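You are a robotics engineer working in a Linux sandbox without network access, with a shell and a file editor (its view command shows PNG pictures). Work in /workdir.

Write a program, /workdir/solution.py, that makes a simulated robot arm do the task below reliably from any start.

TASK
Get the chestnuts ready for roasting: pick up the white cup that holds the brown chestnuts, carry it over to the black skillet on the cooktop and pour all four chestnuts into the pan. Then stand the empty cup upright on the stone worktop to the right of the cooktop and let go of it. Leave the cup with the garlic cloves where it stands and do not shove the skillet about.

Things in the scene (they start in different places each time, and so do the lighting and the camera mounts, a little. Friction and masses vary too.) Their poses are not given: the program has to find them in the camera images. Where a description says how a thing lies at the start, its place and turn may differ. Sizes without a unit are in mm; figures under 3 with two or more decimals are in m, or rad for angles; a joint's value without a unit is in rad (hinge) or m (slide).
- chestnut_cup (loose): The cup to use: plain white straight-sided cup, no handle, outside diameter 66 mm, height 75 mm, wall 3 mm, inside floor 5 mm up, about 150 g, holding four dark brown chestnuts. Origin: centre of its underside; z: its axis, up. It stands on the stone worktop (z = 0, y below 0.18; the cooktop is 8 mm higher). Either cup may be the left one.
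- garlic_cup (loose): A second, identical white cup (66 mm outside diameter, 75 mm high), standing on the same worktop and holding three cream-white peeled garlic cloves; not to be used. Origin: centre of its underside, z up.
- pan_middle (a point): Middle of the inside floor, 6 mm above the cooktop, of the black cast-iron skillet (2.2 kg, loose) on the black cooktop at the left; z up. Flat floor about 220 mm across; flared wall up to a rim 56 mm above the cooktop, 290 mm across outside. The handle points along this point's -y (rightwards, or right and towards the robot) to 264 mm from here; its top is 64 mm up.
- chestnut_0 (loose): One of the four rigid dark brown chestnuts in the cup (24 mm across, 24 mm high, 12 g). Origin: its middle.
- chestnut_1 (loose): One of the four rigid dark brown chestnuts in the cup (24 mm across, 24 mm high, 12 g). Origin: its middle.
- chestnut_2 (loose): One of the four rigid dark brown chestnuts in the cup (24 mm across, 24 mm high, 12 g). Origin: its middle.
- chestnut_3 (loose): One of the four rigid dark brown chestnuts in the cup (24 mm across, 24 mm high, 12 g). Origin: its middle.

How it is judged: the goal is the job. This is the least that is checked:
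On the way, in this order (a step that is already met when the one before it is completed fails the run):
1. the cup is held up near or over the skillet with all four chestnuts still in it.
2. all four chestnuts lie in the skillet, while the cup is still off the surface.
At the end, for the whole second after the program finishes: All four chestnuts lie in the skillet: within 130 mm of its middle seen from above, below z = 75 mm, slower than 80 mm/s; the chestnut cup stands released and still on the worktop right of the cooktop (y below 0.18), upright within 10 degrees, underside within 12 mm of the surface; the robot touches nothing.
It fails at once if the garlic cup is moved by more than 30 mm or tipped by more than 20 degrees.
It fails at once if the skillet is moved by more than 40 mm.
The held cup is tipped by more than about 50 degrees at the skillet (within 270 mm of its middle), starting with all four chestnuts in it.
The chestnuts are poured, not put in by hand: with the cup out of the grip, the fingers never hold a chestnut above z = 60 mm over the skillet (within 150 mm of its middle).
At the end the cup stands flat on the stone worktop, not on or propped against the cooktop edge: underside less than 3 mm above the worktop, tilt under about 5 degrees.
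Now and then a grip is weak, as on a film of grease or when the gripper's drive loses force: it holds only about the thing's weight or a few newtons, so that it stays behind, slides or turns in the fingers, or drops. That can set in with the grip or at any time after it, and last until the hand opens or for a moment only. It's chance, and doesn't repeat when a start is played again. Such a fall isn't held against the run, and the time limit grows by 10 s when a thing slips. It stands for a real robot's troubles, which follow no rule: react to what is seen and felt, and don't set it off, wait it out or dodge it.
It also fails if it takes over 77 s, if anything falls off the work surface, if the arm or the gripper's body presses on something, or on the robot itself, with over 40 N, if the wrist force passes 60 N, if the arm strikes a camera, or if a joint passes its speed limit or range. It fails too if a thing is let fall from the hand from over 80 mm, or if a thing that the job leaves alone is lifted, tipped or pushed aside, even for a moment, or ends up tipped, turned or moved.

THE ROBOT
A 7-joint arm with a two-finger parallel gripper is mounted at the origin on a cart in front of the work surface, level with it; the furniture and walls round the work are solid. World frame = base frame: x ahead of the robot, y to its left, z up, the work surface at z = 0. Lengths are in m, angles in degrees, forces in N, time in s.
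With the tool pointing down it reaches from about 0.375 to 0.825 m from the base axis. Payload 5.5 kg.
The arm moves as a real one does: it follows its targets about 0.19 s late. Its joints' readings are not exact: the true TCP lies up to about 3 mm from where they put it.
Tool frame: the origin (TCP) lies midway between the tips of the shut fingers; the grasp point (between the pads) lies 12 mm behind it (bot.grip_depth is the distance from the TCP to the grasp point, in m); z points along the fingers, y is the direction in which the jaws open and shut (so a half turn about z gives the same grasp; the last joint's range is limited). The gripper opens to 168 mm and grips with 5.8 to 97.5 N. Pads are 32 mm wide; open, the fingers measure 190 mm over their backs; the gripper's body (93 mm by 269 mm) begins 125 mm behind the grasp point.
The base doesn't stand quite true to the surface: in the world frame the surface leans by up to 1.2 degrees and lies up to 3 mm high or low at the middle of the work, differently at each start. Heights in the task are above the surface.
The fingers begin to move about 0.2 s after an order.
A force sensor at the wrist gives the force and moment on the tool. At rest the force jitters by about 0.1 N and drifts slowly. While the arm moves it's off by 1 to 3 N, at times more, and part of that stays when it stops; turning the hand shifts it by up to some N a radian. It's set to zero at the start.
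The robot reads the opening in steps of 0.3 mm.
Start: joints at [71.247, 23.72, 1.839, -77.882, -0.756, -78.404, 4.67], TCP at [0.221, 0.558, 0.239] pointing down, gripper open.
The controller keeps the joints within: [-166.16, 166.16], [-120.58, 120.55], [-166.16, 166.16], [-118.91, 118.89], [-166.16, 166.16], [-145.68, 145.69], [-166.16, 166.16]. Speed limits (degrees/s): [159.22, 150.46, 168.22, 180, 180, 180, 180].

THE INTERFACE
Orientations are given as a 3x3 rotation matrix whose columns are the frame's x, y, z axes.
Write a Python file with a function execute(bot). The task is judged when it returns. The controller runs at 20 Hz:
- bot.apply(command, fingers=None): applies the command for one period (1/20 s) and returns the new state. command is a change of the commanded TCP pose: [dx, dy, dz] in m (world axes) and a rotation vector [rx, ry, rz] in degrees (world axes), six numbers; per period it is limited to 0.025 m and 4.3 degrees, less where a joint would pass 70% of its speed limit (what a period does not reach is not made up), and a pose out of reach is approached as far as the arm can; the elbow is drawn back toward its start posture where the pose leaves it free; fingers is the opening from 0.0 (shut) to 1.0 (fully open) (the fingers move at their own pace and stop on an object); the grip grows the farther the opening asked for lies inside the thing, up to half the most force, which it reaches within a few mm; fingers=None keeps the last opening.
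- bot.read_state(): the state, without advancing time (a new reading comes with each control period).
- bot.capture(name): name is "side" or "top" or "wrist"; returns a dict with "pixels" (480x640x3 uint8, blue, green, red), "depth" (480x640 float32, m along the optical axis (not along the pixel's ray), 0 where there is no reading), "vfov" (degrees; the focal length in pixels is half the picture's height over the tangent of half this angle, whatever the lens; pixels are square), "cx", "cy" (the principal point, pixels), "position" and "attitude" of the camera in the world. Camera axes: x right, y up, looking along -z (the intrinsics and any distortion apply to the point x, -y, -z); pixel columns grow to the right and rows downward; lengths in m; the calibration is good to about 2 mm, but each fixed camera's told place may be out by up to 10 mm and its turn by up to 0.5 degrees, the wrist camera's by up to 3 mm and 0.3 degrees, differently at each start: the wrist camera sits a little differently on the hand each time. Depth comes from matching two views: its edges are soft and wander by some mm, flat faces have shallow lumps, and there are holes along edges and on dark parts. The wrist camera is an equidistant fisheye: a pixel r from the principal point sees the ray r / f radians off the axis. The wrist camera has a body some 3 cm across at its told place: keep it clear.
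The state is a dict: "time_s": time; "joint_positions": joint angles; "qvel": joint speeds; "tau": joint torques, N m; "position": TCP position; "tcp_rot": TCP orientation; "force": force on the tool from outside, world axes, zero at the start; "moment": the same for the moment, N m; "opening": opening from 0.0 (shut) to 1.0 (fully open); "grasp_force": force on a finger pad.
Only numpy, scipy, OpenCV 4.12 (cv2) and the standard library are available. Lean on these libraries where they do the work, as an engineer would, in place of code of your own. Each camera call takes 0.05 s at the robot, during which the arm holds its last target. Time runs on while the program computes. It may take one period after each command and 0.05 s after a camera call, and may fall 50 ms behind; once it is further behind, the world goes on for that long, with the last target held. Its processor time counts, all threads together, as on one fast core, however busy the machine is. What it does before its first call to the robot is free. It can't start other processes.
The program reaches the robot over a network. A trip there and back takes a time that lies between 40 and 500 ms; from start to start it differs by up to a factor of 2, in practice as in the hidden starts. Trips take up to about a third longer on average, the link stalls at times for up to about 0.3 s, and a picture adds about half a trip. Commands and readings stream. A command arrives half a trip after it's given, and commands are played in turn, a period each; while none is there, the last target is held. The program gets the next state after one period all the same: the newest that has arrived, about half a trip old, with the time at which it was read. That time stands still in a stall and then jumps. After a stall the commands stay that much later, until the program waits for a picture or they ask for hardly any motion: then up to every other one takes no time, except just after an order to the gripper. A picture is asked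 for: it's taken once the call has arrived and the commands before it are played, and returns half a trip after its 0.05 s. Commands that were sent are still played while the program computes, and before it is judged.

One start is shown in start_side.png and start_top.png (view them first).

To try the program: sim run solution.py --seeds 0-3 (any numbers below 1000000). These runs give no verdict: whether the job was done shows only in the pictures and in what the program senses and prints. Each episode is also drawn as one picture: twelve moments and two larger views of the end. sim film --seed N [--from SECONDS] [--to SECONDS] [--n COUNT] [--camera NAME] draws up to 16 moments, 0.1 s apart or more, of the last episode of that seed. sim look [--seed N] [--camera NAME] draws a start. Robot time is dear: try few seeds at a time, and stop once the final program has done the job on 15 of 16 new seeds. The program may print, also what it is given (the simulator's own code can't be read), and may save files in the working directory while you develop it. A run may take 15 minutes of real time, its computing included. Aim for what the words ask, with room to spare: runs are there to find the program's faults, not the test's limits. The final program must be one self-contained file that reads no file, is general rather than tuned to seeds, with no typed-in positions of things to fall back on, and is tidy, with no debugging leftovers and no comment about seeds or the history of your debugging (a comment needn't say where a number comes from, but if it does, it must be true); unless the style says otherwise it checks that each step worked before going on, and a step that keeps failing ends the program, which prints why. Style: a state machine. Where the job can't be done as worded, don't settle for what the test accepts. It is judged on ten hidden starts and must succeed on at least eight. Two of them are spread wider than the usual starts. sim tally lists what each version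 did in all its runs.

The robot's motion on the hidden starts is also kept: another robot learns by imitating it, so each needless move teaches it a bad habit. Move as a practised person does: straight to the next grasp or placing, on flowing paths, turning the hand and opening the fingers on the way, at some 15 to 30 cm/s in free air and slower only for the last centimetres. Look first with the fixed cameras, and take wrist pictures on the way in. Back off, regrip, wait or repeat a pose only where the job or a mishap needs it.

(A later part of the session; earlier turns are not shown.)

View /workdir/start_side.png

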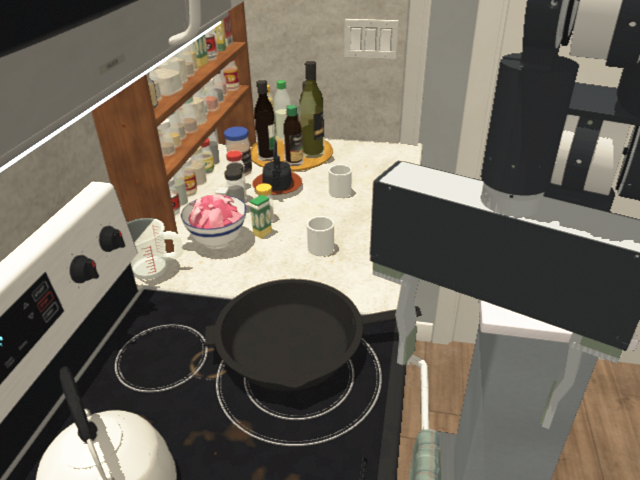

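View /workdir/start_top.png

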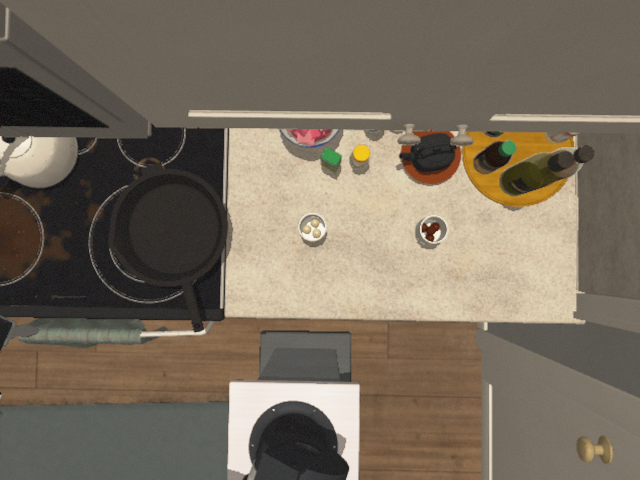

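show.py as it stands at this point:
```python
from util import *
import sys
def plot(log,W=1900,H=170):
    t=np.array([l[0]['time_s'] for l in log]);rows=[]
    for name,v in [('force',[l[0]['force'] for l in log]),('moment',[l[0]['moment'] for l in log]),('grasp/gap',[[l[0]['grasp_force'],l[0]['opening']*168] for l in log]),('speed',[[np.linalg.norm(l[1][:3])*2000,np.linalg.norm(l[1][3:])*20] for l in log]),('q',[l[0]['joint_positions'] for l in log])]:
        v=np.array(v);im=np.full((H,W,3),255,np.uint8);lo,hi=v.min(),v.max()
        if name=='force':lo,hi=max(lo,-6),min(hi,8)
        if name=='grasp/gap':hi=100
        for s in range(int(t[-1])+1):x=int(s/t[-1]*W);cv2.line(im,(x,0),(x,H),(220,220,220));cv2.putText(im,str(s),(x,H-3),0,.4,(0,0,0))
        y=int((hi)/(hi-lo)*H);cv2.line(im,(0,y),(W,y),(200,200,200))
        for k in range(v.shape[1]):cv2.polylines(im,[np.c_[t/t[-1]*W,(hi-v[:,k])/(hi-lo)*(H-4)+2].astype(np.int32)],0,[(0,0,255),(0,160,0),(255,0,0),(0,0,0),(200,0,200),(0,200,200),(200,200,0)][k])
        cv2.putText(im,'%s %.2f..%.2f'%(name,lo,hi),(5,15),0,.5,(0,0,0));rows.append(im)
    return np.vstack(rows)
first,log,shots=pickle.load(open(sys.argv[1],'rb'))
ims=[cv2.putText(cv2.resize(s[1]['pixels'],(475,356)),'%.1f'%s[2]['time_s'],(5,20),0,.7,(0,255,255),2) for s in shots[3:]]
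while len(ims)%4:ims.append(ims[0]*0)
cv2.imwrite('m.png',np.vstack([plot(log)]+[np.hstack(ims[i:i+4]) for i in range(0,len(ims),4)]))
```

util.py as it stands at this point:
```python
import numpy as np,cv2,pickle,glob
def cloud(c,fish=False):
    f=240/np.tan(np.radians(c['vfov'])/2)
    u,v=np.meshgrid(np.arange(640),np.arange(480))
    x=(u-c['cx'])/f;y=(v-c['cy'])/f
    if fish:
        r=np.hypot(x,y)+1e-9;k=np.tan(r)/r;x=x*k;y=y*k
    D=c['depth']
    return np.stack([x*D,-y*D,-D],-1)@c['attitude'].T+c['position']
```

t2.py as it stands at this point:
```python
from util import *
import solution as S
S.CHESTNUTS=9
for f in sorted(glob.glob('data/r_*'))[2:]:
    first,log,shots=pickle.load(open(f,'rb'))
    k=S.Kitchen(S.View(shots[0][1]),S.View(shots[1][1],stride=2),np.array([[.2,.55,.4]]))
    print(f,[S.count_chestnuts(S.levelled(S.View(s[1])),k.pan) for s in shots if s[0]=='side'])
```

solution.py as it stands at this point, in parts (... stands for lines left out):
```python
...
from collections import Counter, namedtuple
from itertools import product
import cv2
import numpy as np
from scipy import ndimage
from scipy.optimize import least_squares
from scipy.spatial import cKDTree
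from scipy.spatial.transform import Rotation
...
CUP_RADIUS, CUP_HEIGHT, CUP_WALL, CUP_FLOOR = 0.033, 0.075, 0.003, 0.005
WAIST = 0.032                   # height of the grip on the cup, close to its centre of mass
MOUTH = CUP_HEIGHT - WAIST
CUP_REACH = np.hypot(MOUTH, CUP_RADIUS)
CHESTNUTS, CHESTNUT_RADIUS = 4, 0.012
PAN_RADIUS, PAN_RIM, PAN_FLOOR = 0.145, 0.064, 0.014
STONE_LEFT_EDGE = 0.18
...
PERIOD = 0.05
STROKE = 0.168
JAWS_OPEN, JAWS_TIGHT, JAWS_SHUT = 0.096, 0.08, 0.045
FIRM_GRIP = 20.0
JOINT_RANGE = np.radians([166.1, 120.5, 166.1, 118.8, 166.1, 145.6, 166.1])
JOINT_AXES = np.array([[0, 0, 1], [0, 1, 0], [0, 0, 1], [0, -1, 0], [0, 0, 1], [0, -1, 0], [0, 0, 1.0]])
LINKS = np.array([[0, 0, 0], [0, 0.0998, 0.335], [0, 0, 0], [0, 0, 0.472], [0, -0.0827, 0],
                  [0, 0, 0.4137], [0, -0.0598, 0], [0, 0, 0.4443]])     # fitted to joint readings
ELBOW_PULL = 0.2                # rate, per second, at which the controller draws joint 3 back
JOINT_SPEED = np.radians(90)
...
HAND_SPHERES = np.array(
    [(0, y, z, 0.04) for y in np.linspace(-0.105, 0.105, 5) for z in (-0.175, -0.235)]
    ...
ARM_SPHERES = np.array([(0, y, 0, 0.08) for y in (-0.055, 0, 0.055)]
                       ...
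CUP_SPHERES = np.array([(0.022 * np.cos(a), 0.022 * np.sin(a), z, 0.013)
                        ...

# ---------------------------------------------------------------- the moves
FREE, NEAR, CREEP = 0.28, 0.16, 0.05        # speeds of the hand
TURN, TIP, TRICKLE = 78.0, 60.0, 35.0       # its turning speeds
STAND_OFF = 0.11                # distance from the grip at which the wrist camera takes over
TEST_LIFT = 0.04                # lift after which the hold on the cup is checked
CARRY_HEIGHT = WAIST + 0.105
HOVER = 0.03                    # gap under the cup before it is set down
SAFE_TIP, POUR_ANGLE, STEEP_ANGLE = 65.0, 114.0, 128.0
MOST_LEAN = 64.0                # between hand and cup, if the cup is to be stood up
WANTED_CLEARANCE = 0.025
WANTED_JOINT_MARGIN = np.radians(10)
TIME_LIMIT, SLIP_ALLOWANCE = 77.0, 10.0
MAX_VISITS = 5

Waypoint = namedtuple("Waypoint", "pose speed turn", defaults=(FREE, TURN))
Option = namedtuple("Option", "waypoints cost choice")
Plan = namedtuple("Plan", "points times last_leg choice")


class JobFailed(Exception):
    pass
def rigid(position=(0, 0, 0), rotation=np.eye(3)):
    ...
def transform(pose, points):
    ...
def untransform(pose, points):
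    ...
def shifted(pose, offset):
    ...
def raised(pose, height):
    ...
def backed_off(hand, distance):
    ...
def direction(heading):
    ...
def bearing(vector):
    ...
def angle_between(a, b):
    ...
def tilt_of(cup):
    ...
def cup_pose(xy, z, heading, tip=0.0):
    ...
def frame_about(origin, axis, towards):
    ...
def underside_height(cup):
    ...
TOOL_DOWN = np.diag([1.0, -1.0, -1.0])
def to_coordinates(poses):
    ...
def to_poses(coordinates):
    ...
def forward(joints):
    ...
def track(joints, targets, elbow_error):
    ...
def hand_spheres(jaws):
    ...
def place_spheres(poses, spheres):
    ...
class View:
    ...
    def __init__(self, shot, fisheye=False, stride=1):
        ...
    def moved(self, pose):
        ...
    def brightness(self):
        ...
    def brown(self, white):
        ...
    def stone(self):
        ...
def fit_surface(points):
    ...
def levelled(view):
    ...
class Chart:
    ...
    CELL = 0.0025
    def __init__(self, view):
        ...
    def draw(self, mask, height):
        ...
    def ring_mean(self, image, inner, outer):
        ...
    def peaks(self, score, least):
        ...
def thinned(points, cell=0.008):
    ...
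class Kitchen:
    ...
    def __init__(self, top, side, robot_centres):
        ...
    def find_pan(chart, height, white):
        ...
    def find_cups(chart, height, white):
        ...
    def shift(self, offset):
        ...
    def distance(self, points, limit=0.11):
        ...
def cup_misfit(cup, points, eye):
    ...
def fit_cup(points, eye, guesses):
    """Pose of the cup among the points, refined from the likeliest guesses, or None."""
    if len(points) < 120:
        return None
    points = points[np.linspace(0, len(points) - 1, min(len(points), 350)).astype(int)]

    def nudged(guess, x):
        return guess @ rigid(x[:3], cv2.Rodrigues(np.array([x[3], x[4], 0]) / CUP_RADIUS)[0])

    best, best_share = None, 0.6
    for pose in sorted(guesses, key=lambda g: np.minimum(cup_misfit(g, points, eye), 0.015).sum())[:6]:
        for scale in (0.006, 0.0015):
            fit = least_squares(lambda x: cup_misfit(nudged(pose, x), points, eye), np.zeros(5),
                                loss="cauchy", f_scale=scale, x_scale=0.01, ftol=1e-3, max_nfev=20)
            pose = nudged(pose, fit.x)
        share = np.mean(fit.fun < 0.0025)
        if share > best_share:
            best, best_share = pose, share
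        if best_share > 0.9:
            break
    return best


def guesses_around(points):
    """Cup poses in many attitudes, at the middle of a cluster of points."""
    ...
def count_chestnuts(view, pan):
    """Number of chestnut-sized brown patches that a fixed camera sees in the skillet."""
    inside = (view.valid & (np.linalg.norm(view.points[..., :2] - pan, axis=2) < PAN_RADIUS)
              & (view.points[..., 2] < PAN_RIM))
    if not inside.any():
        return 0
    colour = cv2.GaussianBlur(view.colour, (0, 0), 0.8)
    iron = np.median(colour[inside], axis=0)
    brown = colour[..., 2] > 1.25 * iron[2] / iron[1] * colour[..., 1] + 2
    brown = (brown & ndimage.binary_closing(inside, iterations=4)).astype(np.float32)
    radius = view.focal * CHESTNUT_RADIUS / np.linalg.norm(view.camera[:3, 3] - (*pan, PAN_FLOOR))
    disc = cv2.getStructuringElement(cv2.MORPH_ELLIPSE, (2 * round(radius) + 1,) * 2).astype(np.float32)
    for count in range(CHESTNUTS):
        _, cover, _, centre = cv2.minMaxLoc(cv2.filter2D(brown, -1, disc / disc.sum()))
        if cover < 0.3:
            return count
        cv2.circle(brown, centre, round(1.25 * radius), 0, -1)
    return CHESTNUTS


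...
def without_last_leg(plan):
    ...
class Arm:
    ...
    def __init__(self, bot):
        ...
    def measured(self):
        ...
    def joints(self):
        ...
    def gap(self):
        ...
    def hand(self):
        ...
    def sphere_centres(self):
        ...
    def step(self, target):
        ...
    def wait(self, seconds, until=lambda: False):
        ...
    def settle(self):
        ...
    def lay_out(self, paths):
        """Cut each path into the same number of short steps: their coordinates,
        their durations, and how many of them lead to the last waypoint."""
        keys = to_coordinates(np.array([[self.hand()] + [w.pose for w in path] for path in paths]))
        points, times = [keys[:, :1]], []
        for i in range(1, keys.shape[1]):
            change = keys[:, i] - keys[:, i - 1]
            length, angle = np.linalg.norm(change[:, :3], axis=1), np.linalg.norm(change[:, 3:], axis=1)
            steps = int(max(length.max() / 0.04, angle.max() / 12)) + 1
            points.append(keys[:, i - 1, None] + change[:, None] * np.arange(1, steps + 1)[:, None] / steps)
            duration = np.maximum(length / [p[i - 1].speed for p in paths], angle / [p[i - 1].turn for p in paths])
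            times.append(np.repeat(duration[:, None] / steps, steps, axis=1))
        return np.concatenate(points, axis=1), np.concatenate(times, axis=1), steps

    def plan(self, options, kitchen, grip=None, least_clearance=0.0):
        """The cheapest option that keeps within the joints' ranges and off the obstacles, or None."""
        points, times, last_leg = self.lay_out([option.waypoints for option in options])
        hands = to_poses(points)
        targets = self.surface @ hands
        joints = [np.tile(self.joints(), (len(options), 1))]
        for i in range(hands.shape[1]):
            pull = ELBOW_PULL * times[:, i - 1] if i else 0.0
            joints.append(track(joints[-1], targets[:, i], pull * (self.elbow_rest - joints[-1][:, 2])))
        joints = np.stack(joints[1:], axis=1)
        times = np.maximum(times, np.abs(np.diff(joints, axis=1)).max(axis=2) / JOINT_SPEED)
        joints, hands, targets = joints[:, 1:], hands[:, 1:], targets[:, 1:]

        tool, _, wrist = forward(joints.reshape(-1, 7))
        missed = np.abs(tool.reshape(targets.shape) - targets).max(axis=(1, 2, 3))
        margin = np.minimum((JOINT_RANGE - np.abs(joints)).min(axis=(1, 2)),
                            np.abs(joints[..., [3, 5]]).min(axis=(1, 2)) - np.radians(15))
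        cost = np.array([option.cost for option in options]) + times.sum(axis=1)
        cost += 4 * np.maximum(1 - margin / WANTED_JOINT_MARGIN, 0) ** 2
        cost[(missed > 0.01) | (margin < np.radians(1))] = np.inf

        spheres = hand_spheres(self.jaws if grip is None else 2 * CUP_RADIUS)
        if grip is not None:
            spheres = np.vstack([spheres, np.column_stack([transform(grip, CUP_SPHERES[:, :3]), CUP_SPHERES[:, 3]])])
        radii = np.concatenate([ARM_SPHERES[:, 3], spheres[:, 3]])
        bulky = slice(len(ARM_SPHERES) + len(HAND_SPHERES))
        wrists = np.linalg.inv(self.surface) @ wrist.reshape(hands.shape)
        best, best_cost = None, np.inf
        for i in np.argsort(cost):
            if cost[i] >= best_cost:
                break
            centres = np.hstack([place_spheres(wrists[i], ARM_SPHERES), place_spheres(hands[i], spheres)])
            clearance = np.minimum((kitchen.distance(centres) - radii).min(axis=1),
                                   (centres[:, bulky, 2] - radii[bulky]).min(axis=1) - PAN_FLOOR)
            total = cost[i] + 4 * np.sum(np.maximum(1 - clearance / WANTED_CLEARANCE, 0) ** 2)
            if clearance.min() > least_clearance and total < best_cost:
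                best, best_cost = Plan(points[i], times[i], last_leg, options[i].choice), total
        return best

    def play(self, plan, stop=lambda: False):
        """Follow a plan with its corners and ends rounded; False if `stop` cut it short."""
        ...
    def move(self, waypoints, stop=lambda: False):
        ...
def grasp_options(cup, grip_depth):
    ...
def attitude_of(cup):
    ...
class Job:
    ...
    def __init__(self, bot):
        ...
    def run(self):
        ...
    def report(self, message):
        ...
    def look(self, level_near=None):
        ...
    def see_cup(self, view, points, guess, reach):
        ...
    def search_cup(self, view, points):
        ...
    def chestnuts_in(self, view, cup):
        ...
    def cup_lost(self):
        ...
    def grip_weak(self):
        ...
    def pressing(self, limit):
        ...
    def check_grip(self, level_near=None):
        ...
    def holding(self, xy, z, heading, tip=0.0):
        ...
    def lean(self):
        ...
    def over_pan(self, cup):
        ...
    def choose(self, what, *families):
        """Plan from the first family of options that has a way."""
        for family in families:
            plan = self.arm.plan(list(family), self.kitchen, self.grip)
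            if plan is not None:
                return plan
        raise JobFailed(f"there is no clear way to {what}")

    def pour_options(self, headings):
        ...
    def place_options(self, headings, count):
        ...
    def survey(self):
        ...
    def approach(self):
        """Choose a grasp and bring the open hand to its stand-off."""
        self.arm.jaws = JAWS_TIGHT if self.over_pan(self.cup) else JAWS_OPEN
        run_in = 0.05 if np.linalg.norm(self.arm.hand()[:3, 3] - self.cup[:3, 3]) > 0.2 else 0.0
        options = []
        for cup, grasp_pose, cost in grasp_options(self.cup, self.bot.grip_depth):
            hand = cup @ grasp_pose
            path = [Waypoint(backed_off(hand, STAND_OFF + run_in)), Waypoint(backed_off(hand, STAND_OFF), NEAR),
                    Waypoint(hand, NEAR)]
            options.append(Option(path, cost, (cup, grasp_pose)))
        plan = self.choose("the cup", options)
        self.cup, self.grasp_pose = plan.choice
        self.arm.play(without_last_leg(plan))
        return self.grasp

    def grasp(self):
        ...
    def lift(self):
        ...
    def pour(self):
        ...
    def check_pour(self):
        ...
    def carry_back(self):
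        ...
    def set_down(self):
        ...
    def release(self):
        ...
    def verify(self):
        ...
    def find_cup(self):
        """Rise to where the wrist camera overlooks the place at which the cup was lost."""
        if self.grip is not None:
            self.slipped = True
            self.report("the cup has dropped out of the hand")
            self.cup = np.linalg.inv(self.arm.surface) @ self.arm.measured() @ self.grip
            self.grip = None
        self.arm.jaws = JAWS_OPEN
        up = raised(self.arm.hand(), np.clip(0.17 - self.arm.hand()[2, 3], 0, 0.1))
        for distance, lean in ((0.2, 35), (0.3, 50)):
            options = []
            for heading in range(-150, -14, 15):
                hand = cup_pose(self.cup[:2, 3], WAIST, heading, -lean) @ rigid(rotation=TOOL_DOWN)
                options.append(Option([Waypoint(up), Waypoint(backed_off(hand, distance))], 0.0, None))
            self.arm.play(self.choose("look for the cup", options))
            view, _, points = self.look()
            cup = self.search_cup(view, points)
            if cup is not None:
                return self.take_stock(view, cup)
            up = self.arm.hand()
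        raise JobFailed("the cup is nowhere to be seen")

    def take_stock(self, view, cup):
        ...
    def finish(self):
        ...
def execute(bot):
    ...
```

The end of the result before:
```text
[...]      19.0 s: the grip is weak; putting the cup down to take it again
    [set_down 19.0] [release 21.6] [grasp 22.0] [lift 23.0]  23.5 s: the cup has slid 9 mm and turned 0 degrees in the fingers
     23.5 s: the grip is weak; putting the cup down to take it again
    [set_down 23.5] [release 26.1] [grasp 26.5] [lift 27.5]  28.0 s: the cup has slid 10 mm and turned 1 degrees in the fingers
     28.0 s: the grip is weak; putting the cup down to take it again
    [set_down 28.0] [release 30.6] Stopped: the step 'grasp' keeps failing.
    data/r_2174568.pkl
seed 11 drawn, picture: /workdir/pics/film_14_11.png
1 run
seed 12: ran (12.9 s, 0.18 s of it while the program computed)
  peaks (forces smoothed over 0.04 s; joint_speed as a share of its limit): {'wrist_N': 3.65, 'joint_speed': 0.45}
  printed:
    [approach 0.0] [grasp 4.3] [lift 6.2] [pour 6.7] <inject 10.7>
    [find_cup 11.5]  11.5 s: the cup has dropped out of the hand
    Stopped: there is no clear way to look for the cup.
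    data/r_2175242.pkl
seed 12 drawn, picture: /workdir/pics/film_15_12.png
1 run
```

```bash
cd /workdir; python3 show.py data/r_2172730.pkl; cp m.png m2.png; python3 show.py data/r_2174568.pkl
cat > t3.py <<'E'
from util import *
import solution as S,sys
np.set_printoptions(precision=3,suppress=True,linewidth=150)
class B:
    grip_depth=.0115
    def __init__(s,f):s.first,s.log,s.shots=pickle.load(open(f,'rb'));s.i=0
    def read_state(s):return s.first
    def capture(s,n):s.i+=1;return s.shots[s.i-1][1]
j=S.Job(B('data/r_2171570.pkl'));j.survey();k=j.kitchen;print(k.cup,k.pan)
O=k.obstacles.data;m=(O[:,0]<.62)&(O[:,1]>-.55)&(np.linalg.norm(O[:,:2]-k.pan,axis=1)>.17);print(O[m][::3][:80])
E
python3 t3.py
```

View /workdir/m2.png

View /workdir/pics/film_15_12.png

```text
[ 0.45 -0.35] [0.51  0.325]
[[ 0.543 -0.069  0.027]
 [ 0.558 -0.051  0.027]
 [ 0.543 -0.034  0.028]
 [ 0.56  -0.012  0.028]
 [ 0.54  -0.064  0.031]
 [ 0.562 -0.054  0.03 ]
 [ 0.565 -0.051  0.029]
 [ 0.543 -0.041  0.028]
 [ 0.56  -0.029  0.031]
 [ 0.555 -0.024  0.028]
 [ 0.564 -0.012  0.036]
 [ 0.539 -0.066  0.038]
 [ 0.529 -0.051  0.037]
 [ 0.522 -0.029  0.042]
 [ 0.524 -0.025  0.043]
 [ 0.563 -0.068  0.046]
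 [ 0.573 -0.061  0.05 ]
 [ 0.58  -0.049  0.051]
 [ 0.582 -0.031  0.049]
 [ 0.57  -0.014  0.049]
 [ 0.338  0.189  0.049]
 [ 0.581 -0.046  0.058]
 [ 0.579 -0.027  0.057]
 [ 0.336  0.187  0.058]
 [ 0.357  0.202  0.056]
 [ 0.345  0.213  0.059]
 [ 0.313  0.178  0.068]
 [ 0.32   0.187  0.068]
 [ 0.322  0.19   0.066]
 [ 0.346  0.196  0.063]
 [ 0.339  0.202  0.065]
 [ 0.36   0.202  0.068]
 [ 0.355  0.208  0.065]
 [ 0.348  0.213  0.061]
 [ 0.372  0.218  0.065]
 [ 0.316  0.177  0.071]
 [ 0.323  0.187  0.071]
 [ 0.323  0.192  0.068]
 [ 0.344  0.192  0.071]
 [ 0.346  0.204  0.071]
 [ 0.36   0.204  0.07 ]
 [ 0.367  0.214  0.069]
 [ 0.321  0.178  0.077]
 [ 0.619  0.459  0.603]
 [ 0.617  0.482  0.604]
 [ 0.617  0.501  0.603]
 [ 0.617  0.536  0.604]
 [ 0.618  0.558  0.603]
 [ 0.617  0.582  0.603]
 [ 0.617  0.608  0.604]
 [ 0.616  0.631  0.603]
 [ 0.616  0.658  0.603]
 [ 0.616  0.677  0.603]
 [ 0.616  0.701  0.603]
 [ 0.615  0.725  0.604]
 [ 0.617  0.471  0.611]
 [ 0.617  0.494  0.612]
 [ 0.617  0.521  0.611]
 [ 0.617  0.541  0.611]
 [ 0.616  0.566  0.612]
 [ 0.615  0.588  0.612]
 [ 0.616  0.614  0.612]
 [ 0.618  0.638  0.611]
 [ 0.615  0.664  0.611]
 [ 0.615  0.685  0.612]
 [ 0.615  0.711  0.612]
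 [ 0.617  0.732  0.61 ]
 [ 0.617  0.473  0.619]
 [ 0.617  0.497  0.619]
 [ 0.617  0.518  0.619]
 [ 0.616  0.541  0.62 ]
 [ 0.616  0.571  0.619]
 [ 0.615  0.595  0.62 ]
 [ 0.616  0.614  0.619]
 [ 0.616  0.637  0.62 ]
 [ 0.615  0.663  0.619]
 [ 0.615  0.688  0.62 ]
 [ 0.616  0.71   0.619]
 [ 0.615  0.733  0.614]
 [ 0.616  0.481  0.627]]
```

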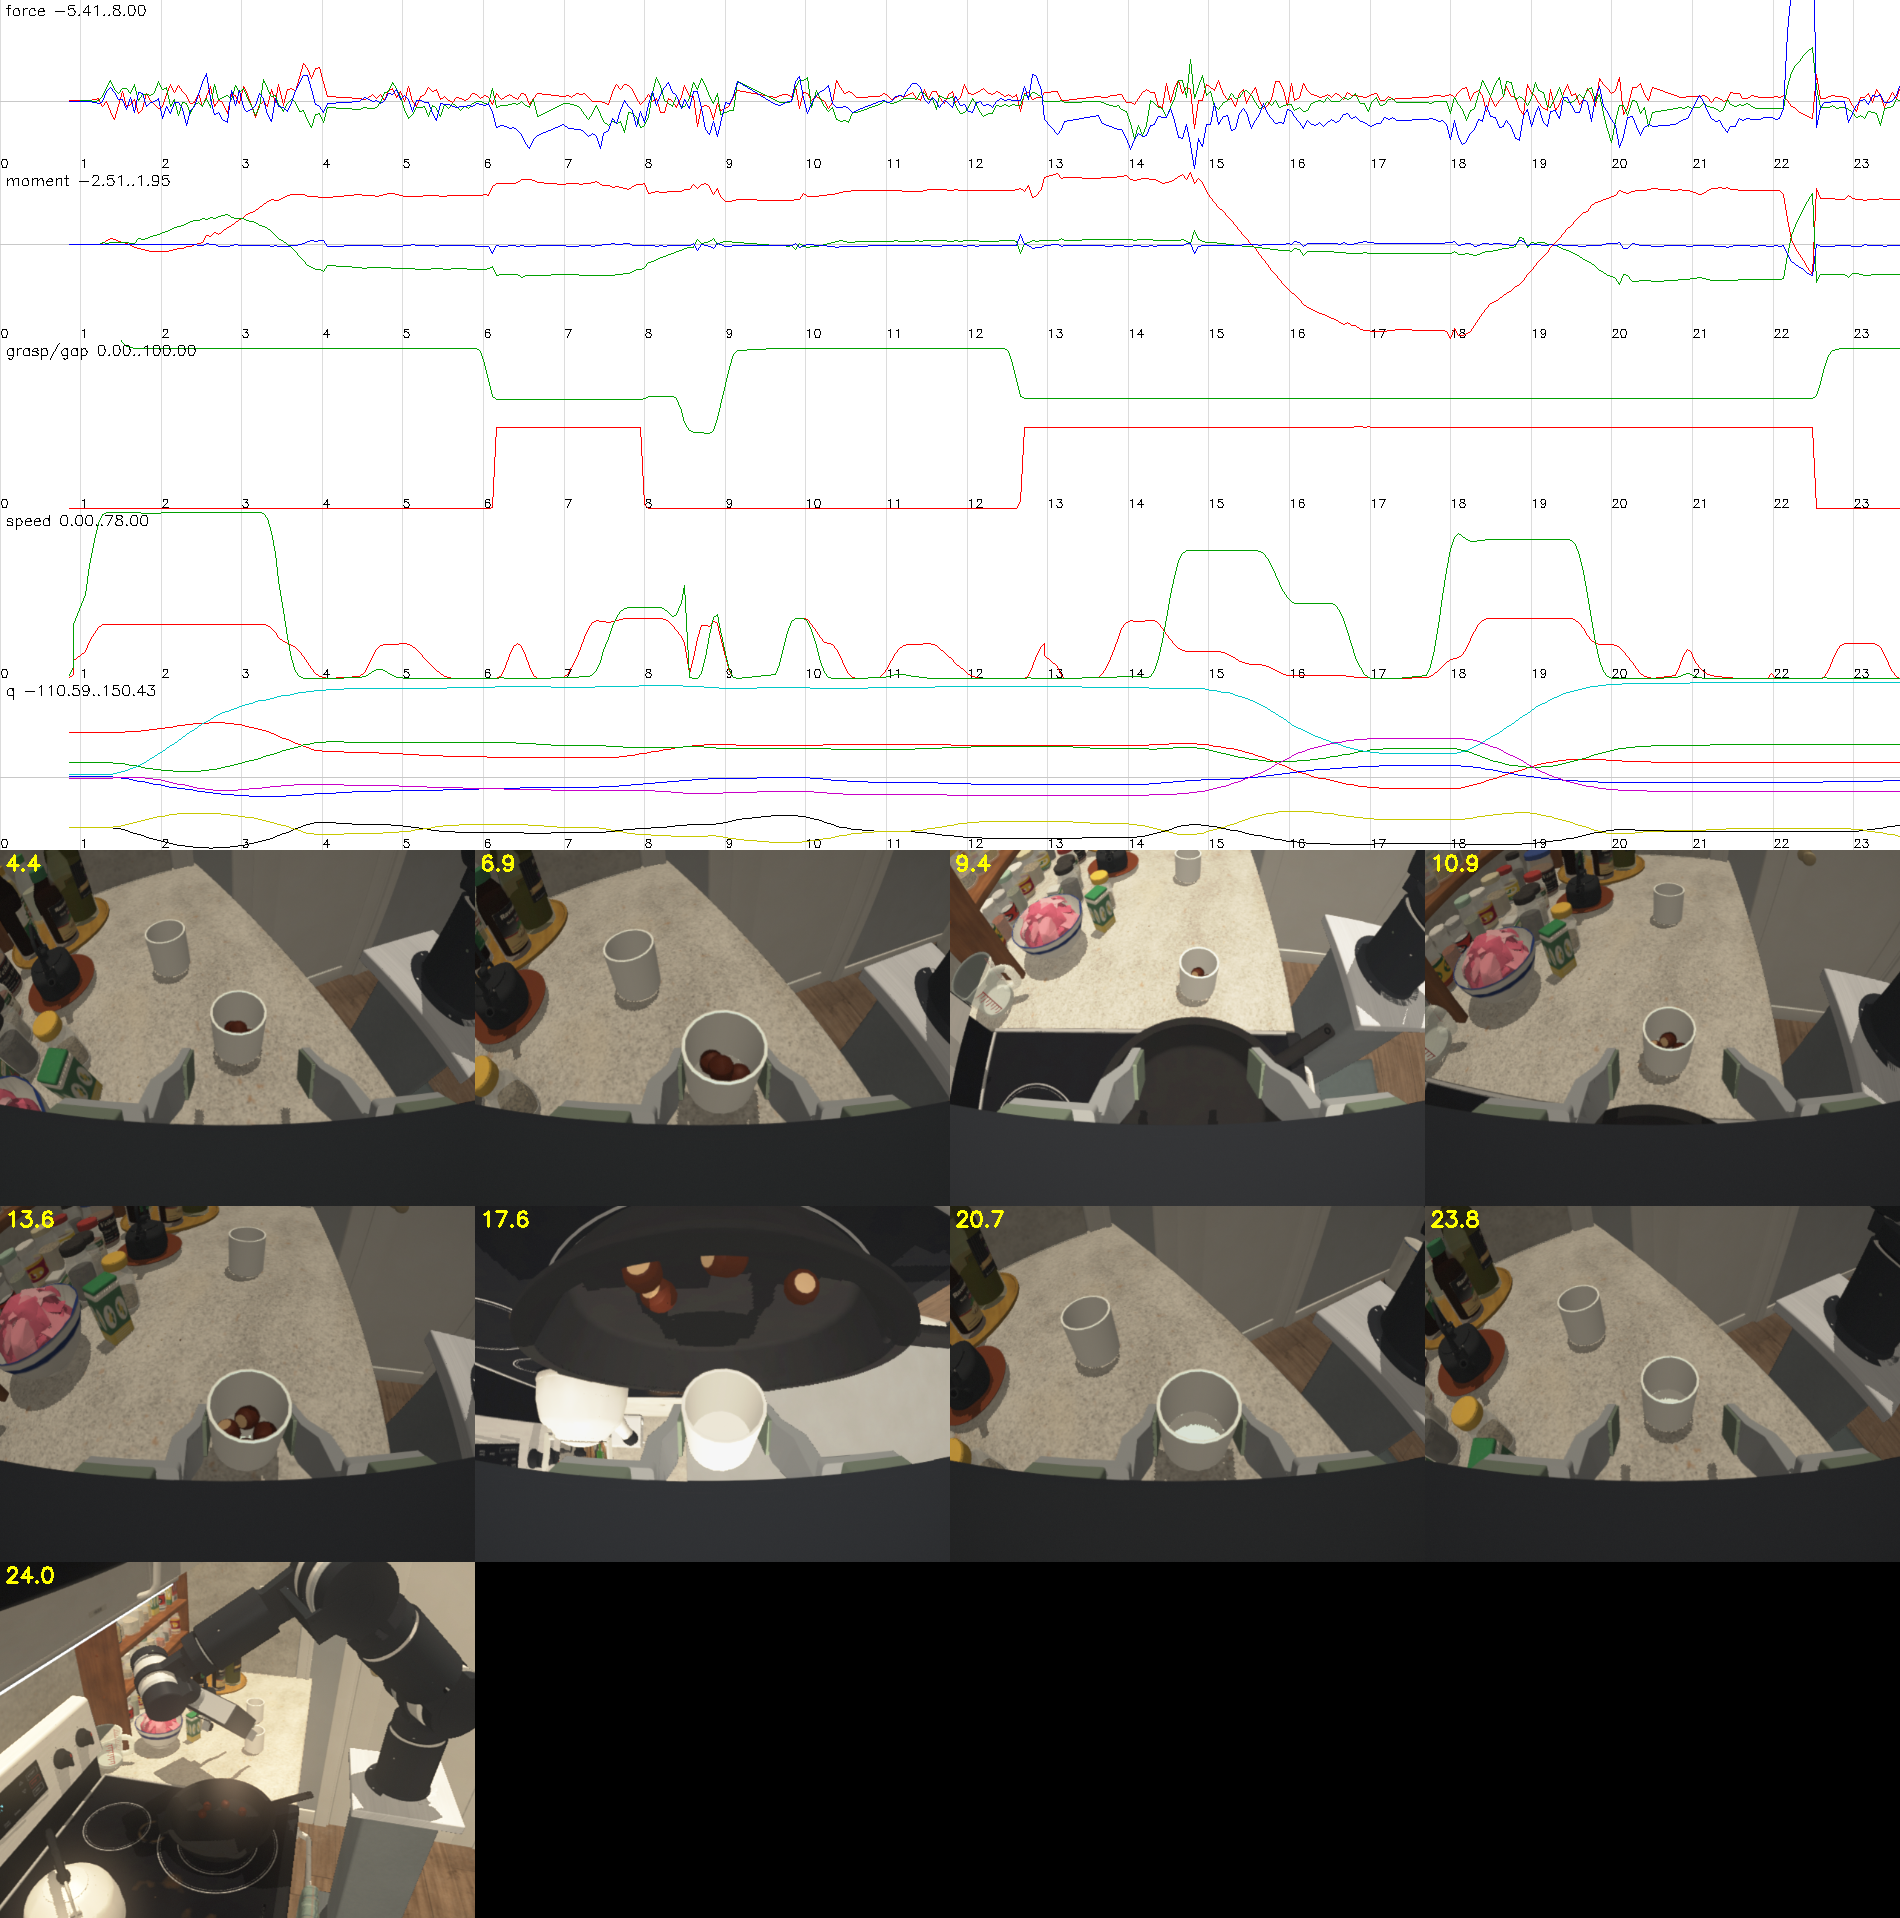

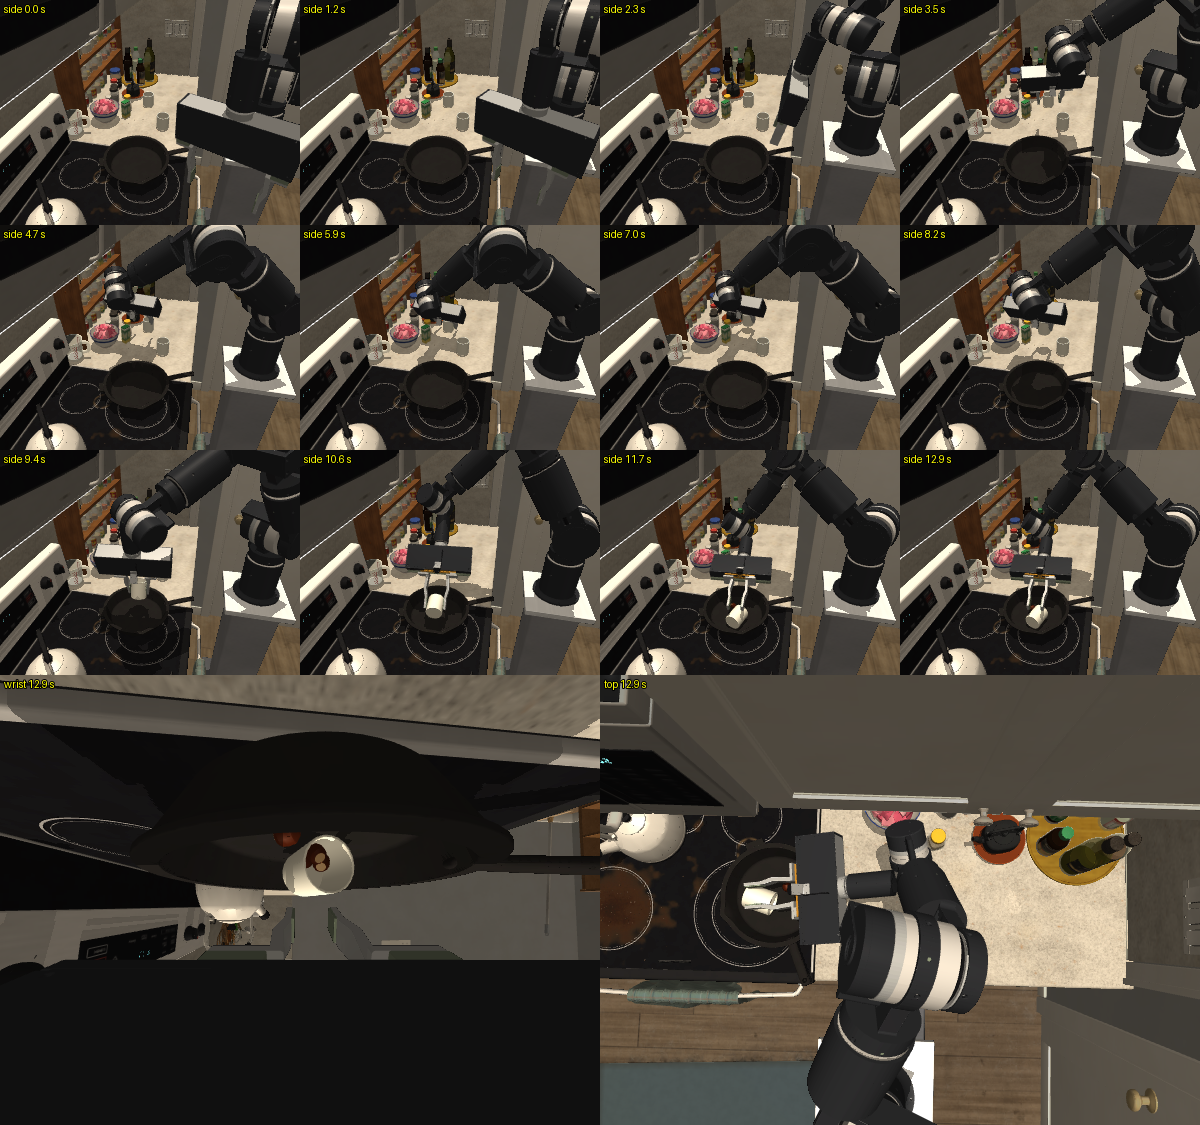

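```bash
cd /workdir; python3 - <<'E'
s=open('solution.py').read()
def rep(a,b):
    global s
    assert s.count(a)==1,(s.count(a),a)
    s=s.replace(a,b)
rep('"pose speed turn", defaults=(FREE, TURN))','"pose speed turn bow", defaults=(FREE, TURN, 0.0))     # bow: away from the base')
i=s.index("        keys = to_coordinates(np.array");j=s.index("    def plan(")
s=s[:i]+'''        keys = to_coordinates(np.array([[self.hand()] + [w.pose for w in path] for path in paths]))
        points, times = [keys[:, :1]], []
        for i in range(keys.shape[1] - 1):
            speed, turn, bow = np.array([path[i][1:] for path in paths]).T[..., None]
            change = keys[:, i + 1] - keys[:, i]
            steps = int(max(np.linalg.norm(change[:, :3], axis=1).max() / 0.035, np.abs(change[:, 3:]).max() / 10)) + 1
            share = np.linspace(0, 1, steps + 1)
            leg = keys[:, i, None] + change[:, None] * share[:, None]
            leg[..., :2] *= (1 + 4 * share * (1 - share) * bow / np.linalg.norm(leg[..., :2], axis=2))[..., None]
            strides = np.diff(leg, axis=1)
            points.append(leg[:, 1:])
            times.append(np.maximum(np.linalg.norm(strides[..., :3], axis=2) / speed,
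                                    np.linalg.norm(strides[..., 3:], axis=2) / turn))
        return np.concatenate(points, axis=1), np.concatenate(times, axis=1), steps

'''+s[j:]
rep("        joints, hands, targets = joints[:, 1:], hands[:, 1:], targets[:, 1:]\n","")
rep('''        margin = np.minimum((JOINT_RANGE - np.abs(joints)).min(axis=(1, 2)),
                            np.abs(joints[..., [3, 5]]).min(axis=(1, 2)) - np.radians(15))
''','''        margin = np.minimum((JOINT_RANGE - np.abs(joints)).min(axis=2),
                            np.abs(joints[..., [3, 5]]).min(axis=2) - NEAR_SINGULAR)[:, 1:].min(axis=1)
''')
rep("WANTED_JOINT_MARGIN = np.radians(10)","WANTED_JOINT_MARGIN, NEAR_SINGULAR = np.radians((10, 15))")
rep("if clearance.min() > least_clearance and","if clearance.min() >= min(least_clearance, clearance[0] - 0.002) and")
# rim pinning
rep('''    points = points[np.linspace(0, len(points) - 1, min(len(points), 350)).astype(int)]
''','''    every_point, points = points, points[np.linspace(0, len(points) - 1, min(len(points), 350)).astype(int)]
''')
rep('''            break
    return best


def guesses''','''            break
    if best is None:
        return None
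    # The wall alone lets the model slide along its axis: pin the end that is nearer the camera.
    along = untransform(best, every_point[cup_misfit(best, every_point, eye) < 0.003])[:, 2]
    if untransform(best, eye)[2] > 0:
        return best @ rigid((0, 0, np.percentile(along, 98) - MOUTH))
    return best @ rigid((0, 0, np.percentile(along, 2) + WAIST))


def guesses''')
rep('''    iron = np.median(colour[inside], axis=0)
    brown = colour[..., 2] > 1.25 * iron[2] / iron[1] * colour[..., 1] + 2
''','''    iron = np.median(colour[inside], axis=0)
    redness = colour[..., 2] - colour[..., 1] - (iron[2] - iron[1])
    brown = redness > 6 + 0.15 * np.maximum(colour[..., 1] - iron[1], 0)
''')
i=s.index("        options = []\n        for cup, grasp_pose, cost");j=s.index("        self.cup, self.grasp_pose = plan.choice")
s=s[:i]+'''        grasps = grasp_options(self.cup, self.bot.grip_depth)

        def options(bows):
            for (cup, grasp_pose, cost), bow in product(grasps, bows):
                hand = cup @ grasp_pose
                path = [Waypoint(backed_off(hand, STAND_OFF + run_in), bow=bow),
                        Waypoint(backed_off(hand, STAND_OFF), NEAR), Waypoint(hand, NEAR)]
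                yield Option(path, cost + 3 * abs(bow), (cup, grasp_pose))

        plan = self.choose("the cup", options((0.0, 0.05, 0.1)), options((-0.06, 0.15)))
'''+s[j:]
rep('''        for family in families:
            plan = self.arm.plan(list(family), self.kitchen, self.grip)
            if plan is not None:
                return plan
''','''        families = [list(family) if i == 0 else family for i, family in enumerate(families)]
        for family in families:
            plan = self.arm.plan(list(family), self.kitchen, self.grip)
            if plan is not None:
                return plan
'''.replace("        families = [list(family) if i == 0 else family for i, family in enumerate(families)]\n",""))
i=s.index("        up = raised(self.arm.hand(), np.clip");j=s.index('        raise JobFailed("the cup is nowhere')
s=s[:i]+'''        for distance in (None, 0.18, 0.3):
            if distance is None:
                rise = np.clip(LOOKOUT_HEIGHT - self.arm.hand()[2, 3], 0, 0.1)
                paths = [[Waypoint(shifted(self.arm.hand(), (-inward, 0, rise * share)))]
                         for inward, share in product((0, 0.04), (1, 0.5))]
                options = [Option(path, -20 * path[0].pose[2, 3], None) for path in paths]
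            else:
                hands = [cup_pose(self.cup[:2, 3], WAIST, heading, -lean) @ rigid(rotation=TOOL_DOWN)
                         for heading, lean in product(range(-150, 31, 20), (40, 20, -20, -40))]
                options = [Option([Waypoint(backed_off(hand, distance))], 0.0, None) for hand in hands]
            plan = self.arm.plan(options, self.kitchen)
            if plan is not None:
                self.arm.play(plan)
            view, _, points = self.look()
            cup = self.search_cup(view, points)
            if cup is not None:
                return self.take_stock(view, cup)
'''+s[j:]
rep("HOVER = 0.03 ","LOOKOUT_HEIGHT = 0.17           # of the fingertips while a lost cup is looked for\nHOVER = 0.03 ")
open('solution.py','w').write(s)
E
python3 t2.py
cat > t4.py <<'E'
from util import *
import solution as S,sys
np.set_printoptions(precision=1,suppress=True,linewidth=150)
class B:
    grip_depth=.0115
    def __init__(s,f):s.first,s.log,s.shots=pickle.load(open(f,'rb'));s.i=0
    def read_state(s):return s.first
    def capture(s,n):s.i+=1;return s.shots[s.i-1][1]
for f in sorted(glob.glob('data/r_*')):
    b=B(f);j=S.Job(b);j.survey();out=[]
    for k in range(3,len(b.shots)):
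        if b.shots[k][0]!='wrist':continue
        b.i=k;j.arm.state=b.shots[k][2];held=j.arm.state['grasp_force']>20
        view,hand,pts=j.look(j.cup[:2,3] if k==3 else None)
        if held:
            c=j.see_cup(view,pts,hand@S.rigid((0,0,-.0115),S.TOOL_DOWN@S.Rotation.from_euler('y',45,degrees=True).as_matrix()),.04)
            g=np.linalg.inv(hand)@c;out.append('H%s%.0f'%((g[:3,3]+(0,0,.0115))*1e3,S.angle_between(g[:3,2],(0,0,-1))))
        else:
            c=j.search_cup(view,pts)
            if k==3 and c is not None:j.kitchen.shift(c[:2,3]-j.kitchen.cup)
            out.append('None' if c is None else 'z%.1f t%.0f'%((c[2,3]-S.WAIST)*1e3,S.tilt_of(c)))
        if c is not None:j.cup=c
    print(f[7:-4],*out)
E
python3 t4.py
cat > mc.py <<'E'
import os;os.environ['OMP_NUM_THREADS']='1';os.environ['OPENBLAS_NUM_THREADS']='1'
from util import *
import solution as S,sys,copy,time
from multiprocessing import Pool
from scipy.spatial import cKDTree
np.set_printoptions(precision=3,suppress=True,linewidth=170)
first,_,shots=pickle.load(open('data/r_2171570.pkl','rb'))
class B:
    grip_depth=.0115
    def __init__(s):s.q=np.radians(first['joint_positions'])[None];s.T=S.rigid(first['position'],first['tcp_rot']);s.t=0;s.m=99;s.v=0;s.f=1;s.i=0;s.c=1;s.k=None;s.r=0
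    def read_state(s):return dict(first,time_s=s.t,joint_positions=np.degrees(s.q[0]),position=s.T[:3,3],tcp_rot=s.T[:3,:3],opening=max(s.f,.066/.168),grasp_force=49*(s.f<.39))
    def capture(s,n):s.i+=1;return shots[s.i-1][1]
    def apply(s,c,f):
        s.f=f;s.t+=.05;s.T=S.rigid(s.T[:3,3]+c[:3],S.Rotation.from_rotvec(c[3:],degrees=True).as_matrix()@s.T[:3,:3]);s.r=max(s.r,np.linalg.norm(c[3:]))
        q=S.track(s.q,s.T[None],.01*(.032-s.q[:,2]));s.v=max(s.v,np.degrees(abs(q-s.q).max())*20);s.q=q;s.m=min(s.m,np.degrees(S.JOINT_RANGE-abs(q)).min())
        T,_,W=S.forward(q);sp=S.hand_spheres(max(f*.168,.066))
        s.c=min(s.c,(s.k.distance(np.vstack([S.place_spheres(T[0],sp),S.place_spheres(W[0],S.ARM_SPHERES)]))-np.r_[sp[:,3],S.ARM_SPHERES[:,3]]).min())
        return s.read_state()
j0=S.Job(B());j0.survey();K=j0.kitchen;O=K.obstacles.data
ispan=(O[:,2]<.1)&(O[:,1]>.12)&(O[:,1]<.5)&(O[:,0]<.7);isg=(np.linalg.norm(O[:,:2]-(.55,-.04),axis=1)<.06)&(O[:,2]<.1)
def one(seed):
    r=np.random.default_rng(seed);b=B();j=S.Job(b);k=copy.copy(K)
    k.pan=r.uniform((.44,.27),(.57,.39))
    while 1:
        k.cup,g=r.uniform((.37,-.42),(.61,.1),(2,2))
        if np.linalg.norm(k.cup-g)>.095 and abs(k.cup[1]-g[1])>.05 and min(np.linalg.norm(np.array([k.cup,g])-k.pan,axis=1))>.21:break
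    a=r.uniform(-.4,.6);Rz=S.Rotation.from_euler('z',a).as_matrix()
    k.obstacles=cKDTree(np.vstack([O[~ispan&~isg],(O[ispan]-(*K.pan,0))@Rz.T+(*k.pan,0),[(*(g+.033*S.direction(a)),z) for a in range(0,360,12) for z in(.03,.05,.075)]]))
    G=np.array([(x,y) for x in np.arange(.385,.62,.02) for y in np.arange(-.45,.1,.02)]);k.spots=G[k.distance(np.c_[G,np.full(len(G),.05)])>.083]
    j.kitchen=b.k=k;j.cup=S.cup_pose(k.cup,S.WAIST,0);info=[]
    def mark(n):info.append('%s t%.1f m%.0f c%.0f'%(n,b.t,b.m,b.c*1e3));mark.m=min(mark.m,b.m);mark.c=min(mark.c,b.c);b.m=99;b.c=1
    mark.m=99;mark.c=1;ok=True
    def take():
        j.approach();j.arm.move([S.Waypoint(j.cup@j.grasp_pose,.16)]);mark('grasp h%.0f'%S.bearing(j.cup[:2,0]))
        j.arm.jaws=.045;j.grip=np.linalg.inv(j.grasp_pose);j.arm.move([S.Waypoint(S.raised(j.arm.hand(),.04))])
    try:
        take();j.pour();mark('pour')
        if MODE!='n':
            j.grip=None;j.arm.jaws=.096;j.arm.move([S.Waypoint(S.raised(j.arm.hand(),.06))])
            xy=k.pan+r.uniform(0,.07)*S.direction(r.uniform(0,360));h=r.uniform(-180,180) if MODE=='a' else r.normal(-85,30)
            j.cup=S.cup_pose(xy,.046,h,0 if MODE=='u' else 90);info.append('drop %s %.0f'%(xy-k.pan,h));take();info.append('lean %.0f'%j.lean());j.pour();mark('pour')
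        j.carry_back();j.arm.move([S.Waypoint(j.goal@np.linalg.inv(j.grip))]);j.arm.jaws=.096;j.arm.move([S.Waypoint(S.backed_off(j.arm.hand(),.11))]);mark('place')
    except S.JobFailed as e:info.append('FAIL '+str(e));ok=False
    return ok,mark.m,mark.c,b.v,b.r,b.t,'%d cup%s g%s pan%s '%(seed,k.cup,g,k.pan)+' | '.join(info)
MODE=sys.argv[2]
R=Pool(4).map(one,range(int(sys.argv[1])))
for r in R:
    if not r[0] or r[1]<3 or r[2]<.008:print(r[-1])
A=np.array([r[:-1] for r in R],float);print(A[:,0].mean(),np.percentile(A[A[:,0]>0,1:],[0,5,50,95,100],axis=0))
E
time python3 mc.py 200 n
```

```text
data/r_2169440.pkl [0, 4]
data/r_2169467.pkl [0, 4]
data/r_2169468.pkl [0, 4]
data/r_2169560.pkl [0, 4]
data/r_2170373.pkl [0, 4]
data/r_2170525.pkl [0, 4]
data/r_2171570.pkl [0]
data/r_2172730.pkl [0, 4]
data/r_2174568.pkl [0]
data/r_2175242.pkl [0]
2166263 z10.3 t180 H[ 0.6 -2.9  0.5]45 H[ 0.8 -3.   0.6]44 H[ 0.5 -3.   0.7]45 z9.9 t179
2166474 z10.4 t179 H[ 0.6 -0.2 -0.7]38 H[ 0.7 -0.3 -0.4]38 H[ 0.5 -0.3 -0.4]38 z10.6 t179
2169440 z-1.0 t1 H[ 1.9 -0.8 -1. ]45 H[ 2.1 -0.9 -1. ]45 H[ 2.  -0.8 -1. ]45 z9.9 t180
2169467 z10.2 t180 H[ 0.   0.1 -0.4]45 H[ 0.1  0.1 -0.3]45 H[-0.1  0.  -0.1]45 z9.8 t180
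2169468 z10.1 t180 H[ 1.  -0.7 -0.9]45 H[ 1.2 -0.9 -0.8]45 H[ 1.  -0.9 -0.7]45 z-1.4 t0
2169560 z10.4 t179 H[ 0.1  0.3 -0.4]38 H[ 0.2 -0.  -0.1]38 H[ 0.1 -0.  -0. ]38 z10.2 t180
2170373 z10.2 t179 H[ 1.3 -1.5 -0.7]45 H[ 1.5 -1.4 -0.8]45 H[ 1.5 -1.5 -0.8]45 z8.4 t180
2170525 z10.4 t180 H[-0.7 -1.7  1. ]38 H[-0.6 -1.7  1.2]38 H[-0.8 -1.6  1.3]38 z-0.7 t0
2171570
2172730 z9.9 t179 H[-2.  -3.1  2.8]45 z-1.8 t1 z-0.7 t0 H[-4.8 -3.   4.9]46 H[-4.5 -3.   5.1]45 H[-4.8 -2.9  5.3]45 z10.0 t180
2174568 z10.2 t180 H[0.4 0.7 0.3]45 z35.5 t6 z83.5 t93 H[-7.7  0.5  7.1]38 H[-7.6  0.4  7.2]38 z13.6 t0 H[-6.2  0.4  7.9]38 H[-6.   0.3  7.8]38 z13.5 t0 H[-6.1  0.4  6.8]39 H[-6.1  0.5  6.9]38 z13.5 t0 H[-7.2  0.4  6.8]38 H[-7.1  0.1  6.7]39
2175242 z-1.3 t1 H[ 0.2 -1.3  0.5]38
16 cup[ 0.393 -0.239] g[ 0.519 -0.409] pan[0.514 0.322] grasp h-115 t4.7 m7 c30 | pour t10.1 m15 c30 | place t13.8 m17 c7
38 cup[ 0.543 -0.09 ] g[ 0.594 -0.399] pan[0.503 0.3  ] grasp h-85 t4.1 m8 c30 | pour t8.9 m16 c30 | place t12.6 m16 c5
40 cup[ 0.596 -0.389] g[0.536 0.06 ] pan[0.535 0.353] grasp h-85 t5.3 m7 c4 | pour t11.3 m21 c5 | place t15.0 m18 c24
55 cup[ 0.422 -0.3  ] g[ 0.488 -0.028] pan[0.548 0.374] grasp h-130 t4.9 m10 c30 | pour t10.7 m16 c30 | place t14.5 m8 c5
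73 cup[0.434 0.092] g[ 0.423 -0.403] pan[0.504 0.306] grasp h-100 t4.1 m13 c5 | pour t8.3 m23 c-6 | place t12.2 m15 c6
78 cup[0.494 0.015] g[ 0.459 -0.124] pan[0.494 0.38 ] grasp h-85 t3.9 m13 c30 | pour t8.5 m21 c27 | place t12.4 m8 c6
84 cup[0.55 0.04] g[ 0.425 -0.038] pan[0.535 0.378] grasp h-85 t3.9 m9 c30 | pour t8.4 m27 c21 | place t12.2 m9 c4
89 cup[ 0.545 -0.41 ] g[0.5   0.049] pan[0.515 0.362] grasp h-100 t5.3 m7 c26 | pour t11.4 m17 c29 | place t15.2 m13 c4
100 cup[ 0.439 -0.398] g[ 0.604 -0.11 ] pan[0.549 0.342] grasp h-130 t5.2 m6 c30 | pour t11.3 m16 c30 | place t15.0 m11 c5
101 cup[ 0.558 -0.113] g[0.441 0.06 ] pan[0.563 0.313] grasp h-85 t4.3 m15 c30 | pour t9.2 m20 c20 | place t12.9 m20 c3
105 cup[ 0.393 -0.157] g[ 0.465 -0.313] pan[0.523 0.389] grasp h-115 t4.5 m13 c30 | pour t9.9 m17 c24 | place t13.7 m10 c4
115 cup[0.501 0.007] g[ 0.37  -0.359] pan[0.531 0.342] grasp h-85 t3.9 m13 c30 | pour t8.4 m20 c23 | place t12.2 m9 c-1
116 cup[0.6   0.074] g[ 0.492 -0.109] pan[0.462 0.375] grasp h-85 t3.9 m14 c30 | pour t8.4 m29 c29 | place t12.3 m10 c1
129 cup[0.417 0.081] g[ 0.381 -0.091] pan[0.49  0.298] grasp h-100 t4.0 m13 c24 | FAIL there is no clear way to pour
148 cup[ 0.547 -0.071] g[0.463 0.071] pan[0.523 0.336] grasp h-85 t4.1 m9 c23 | pour t8.9 m18 c25 | place t12.7 m19 c-4
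154 cup[ 0.419 -0.316] g[ 0.588 -0.379] pan[0.516 0.349] grasp h-130 t5.0 m9 c30 | pour t10.8 m16 c30 | place t14.5 m9 c3
190 cup[ 0.608 -0.08 ] g[0.511 0.042] pan[0.509 0.28 ] grasp h-85 t4.2 m12 c24 | pour t8.9 m17 c15 | place t12.7 m11 c1
197 cup[ 0.562 -0.123] g[0.447 0.04 ] pan[0.561 0.364] grasp h-85 t4.4 m14 c30 | pour t9.5 m20 c23 | place t13.5 m20 c-3
0.995 [[ 3.83  -0.006 71.42   3.497 11.6  ]
 [ 5.609  0.004 83.375  3.693 11.795]
 [ 9.017  0.019 92.603  3.9   13.5  ]
 [13.521  0.027 93.831  3.9   15.155]
 [15.429  0.03  94.816  3.9   16.5  ]]

real	1m13.031s
user	4m28.621s
sys	0m0.647s
```

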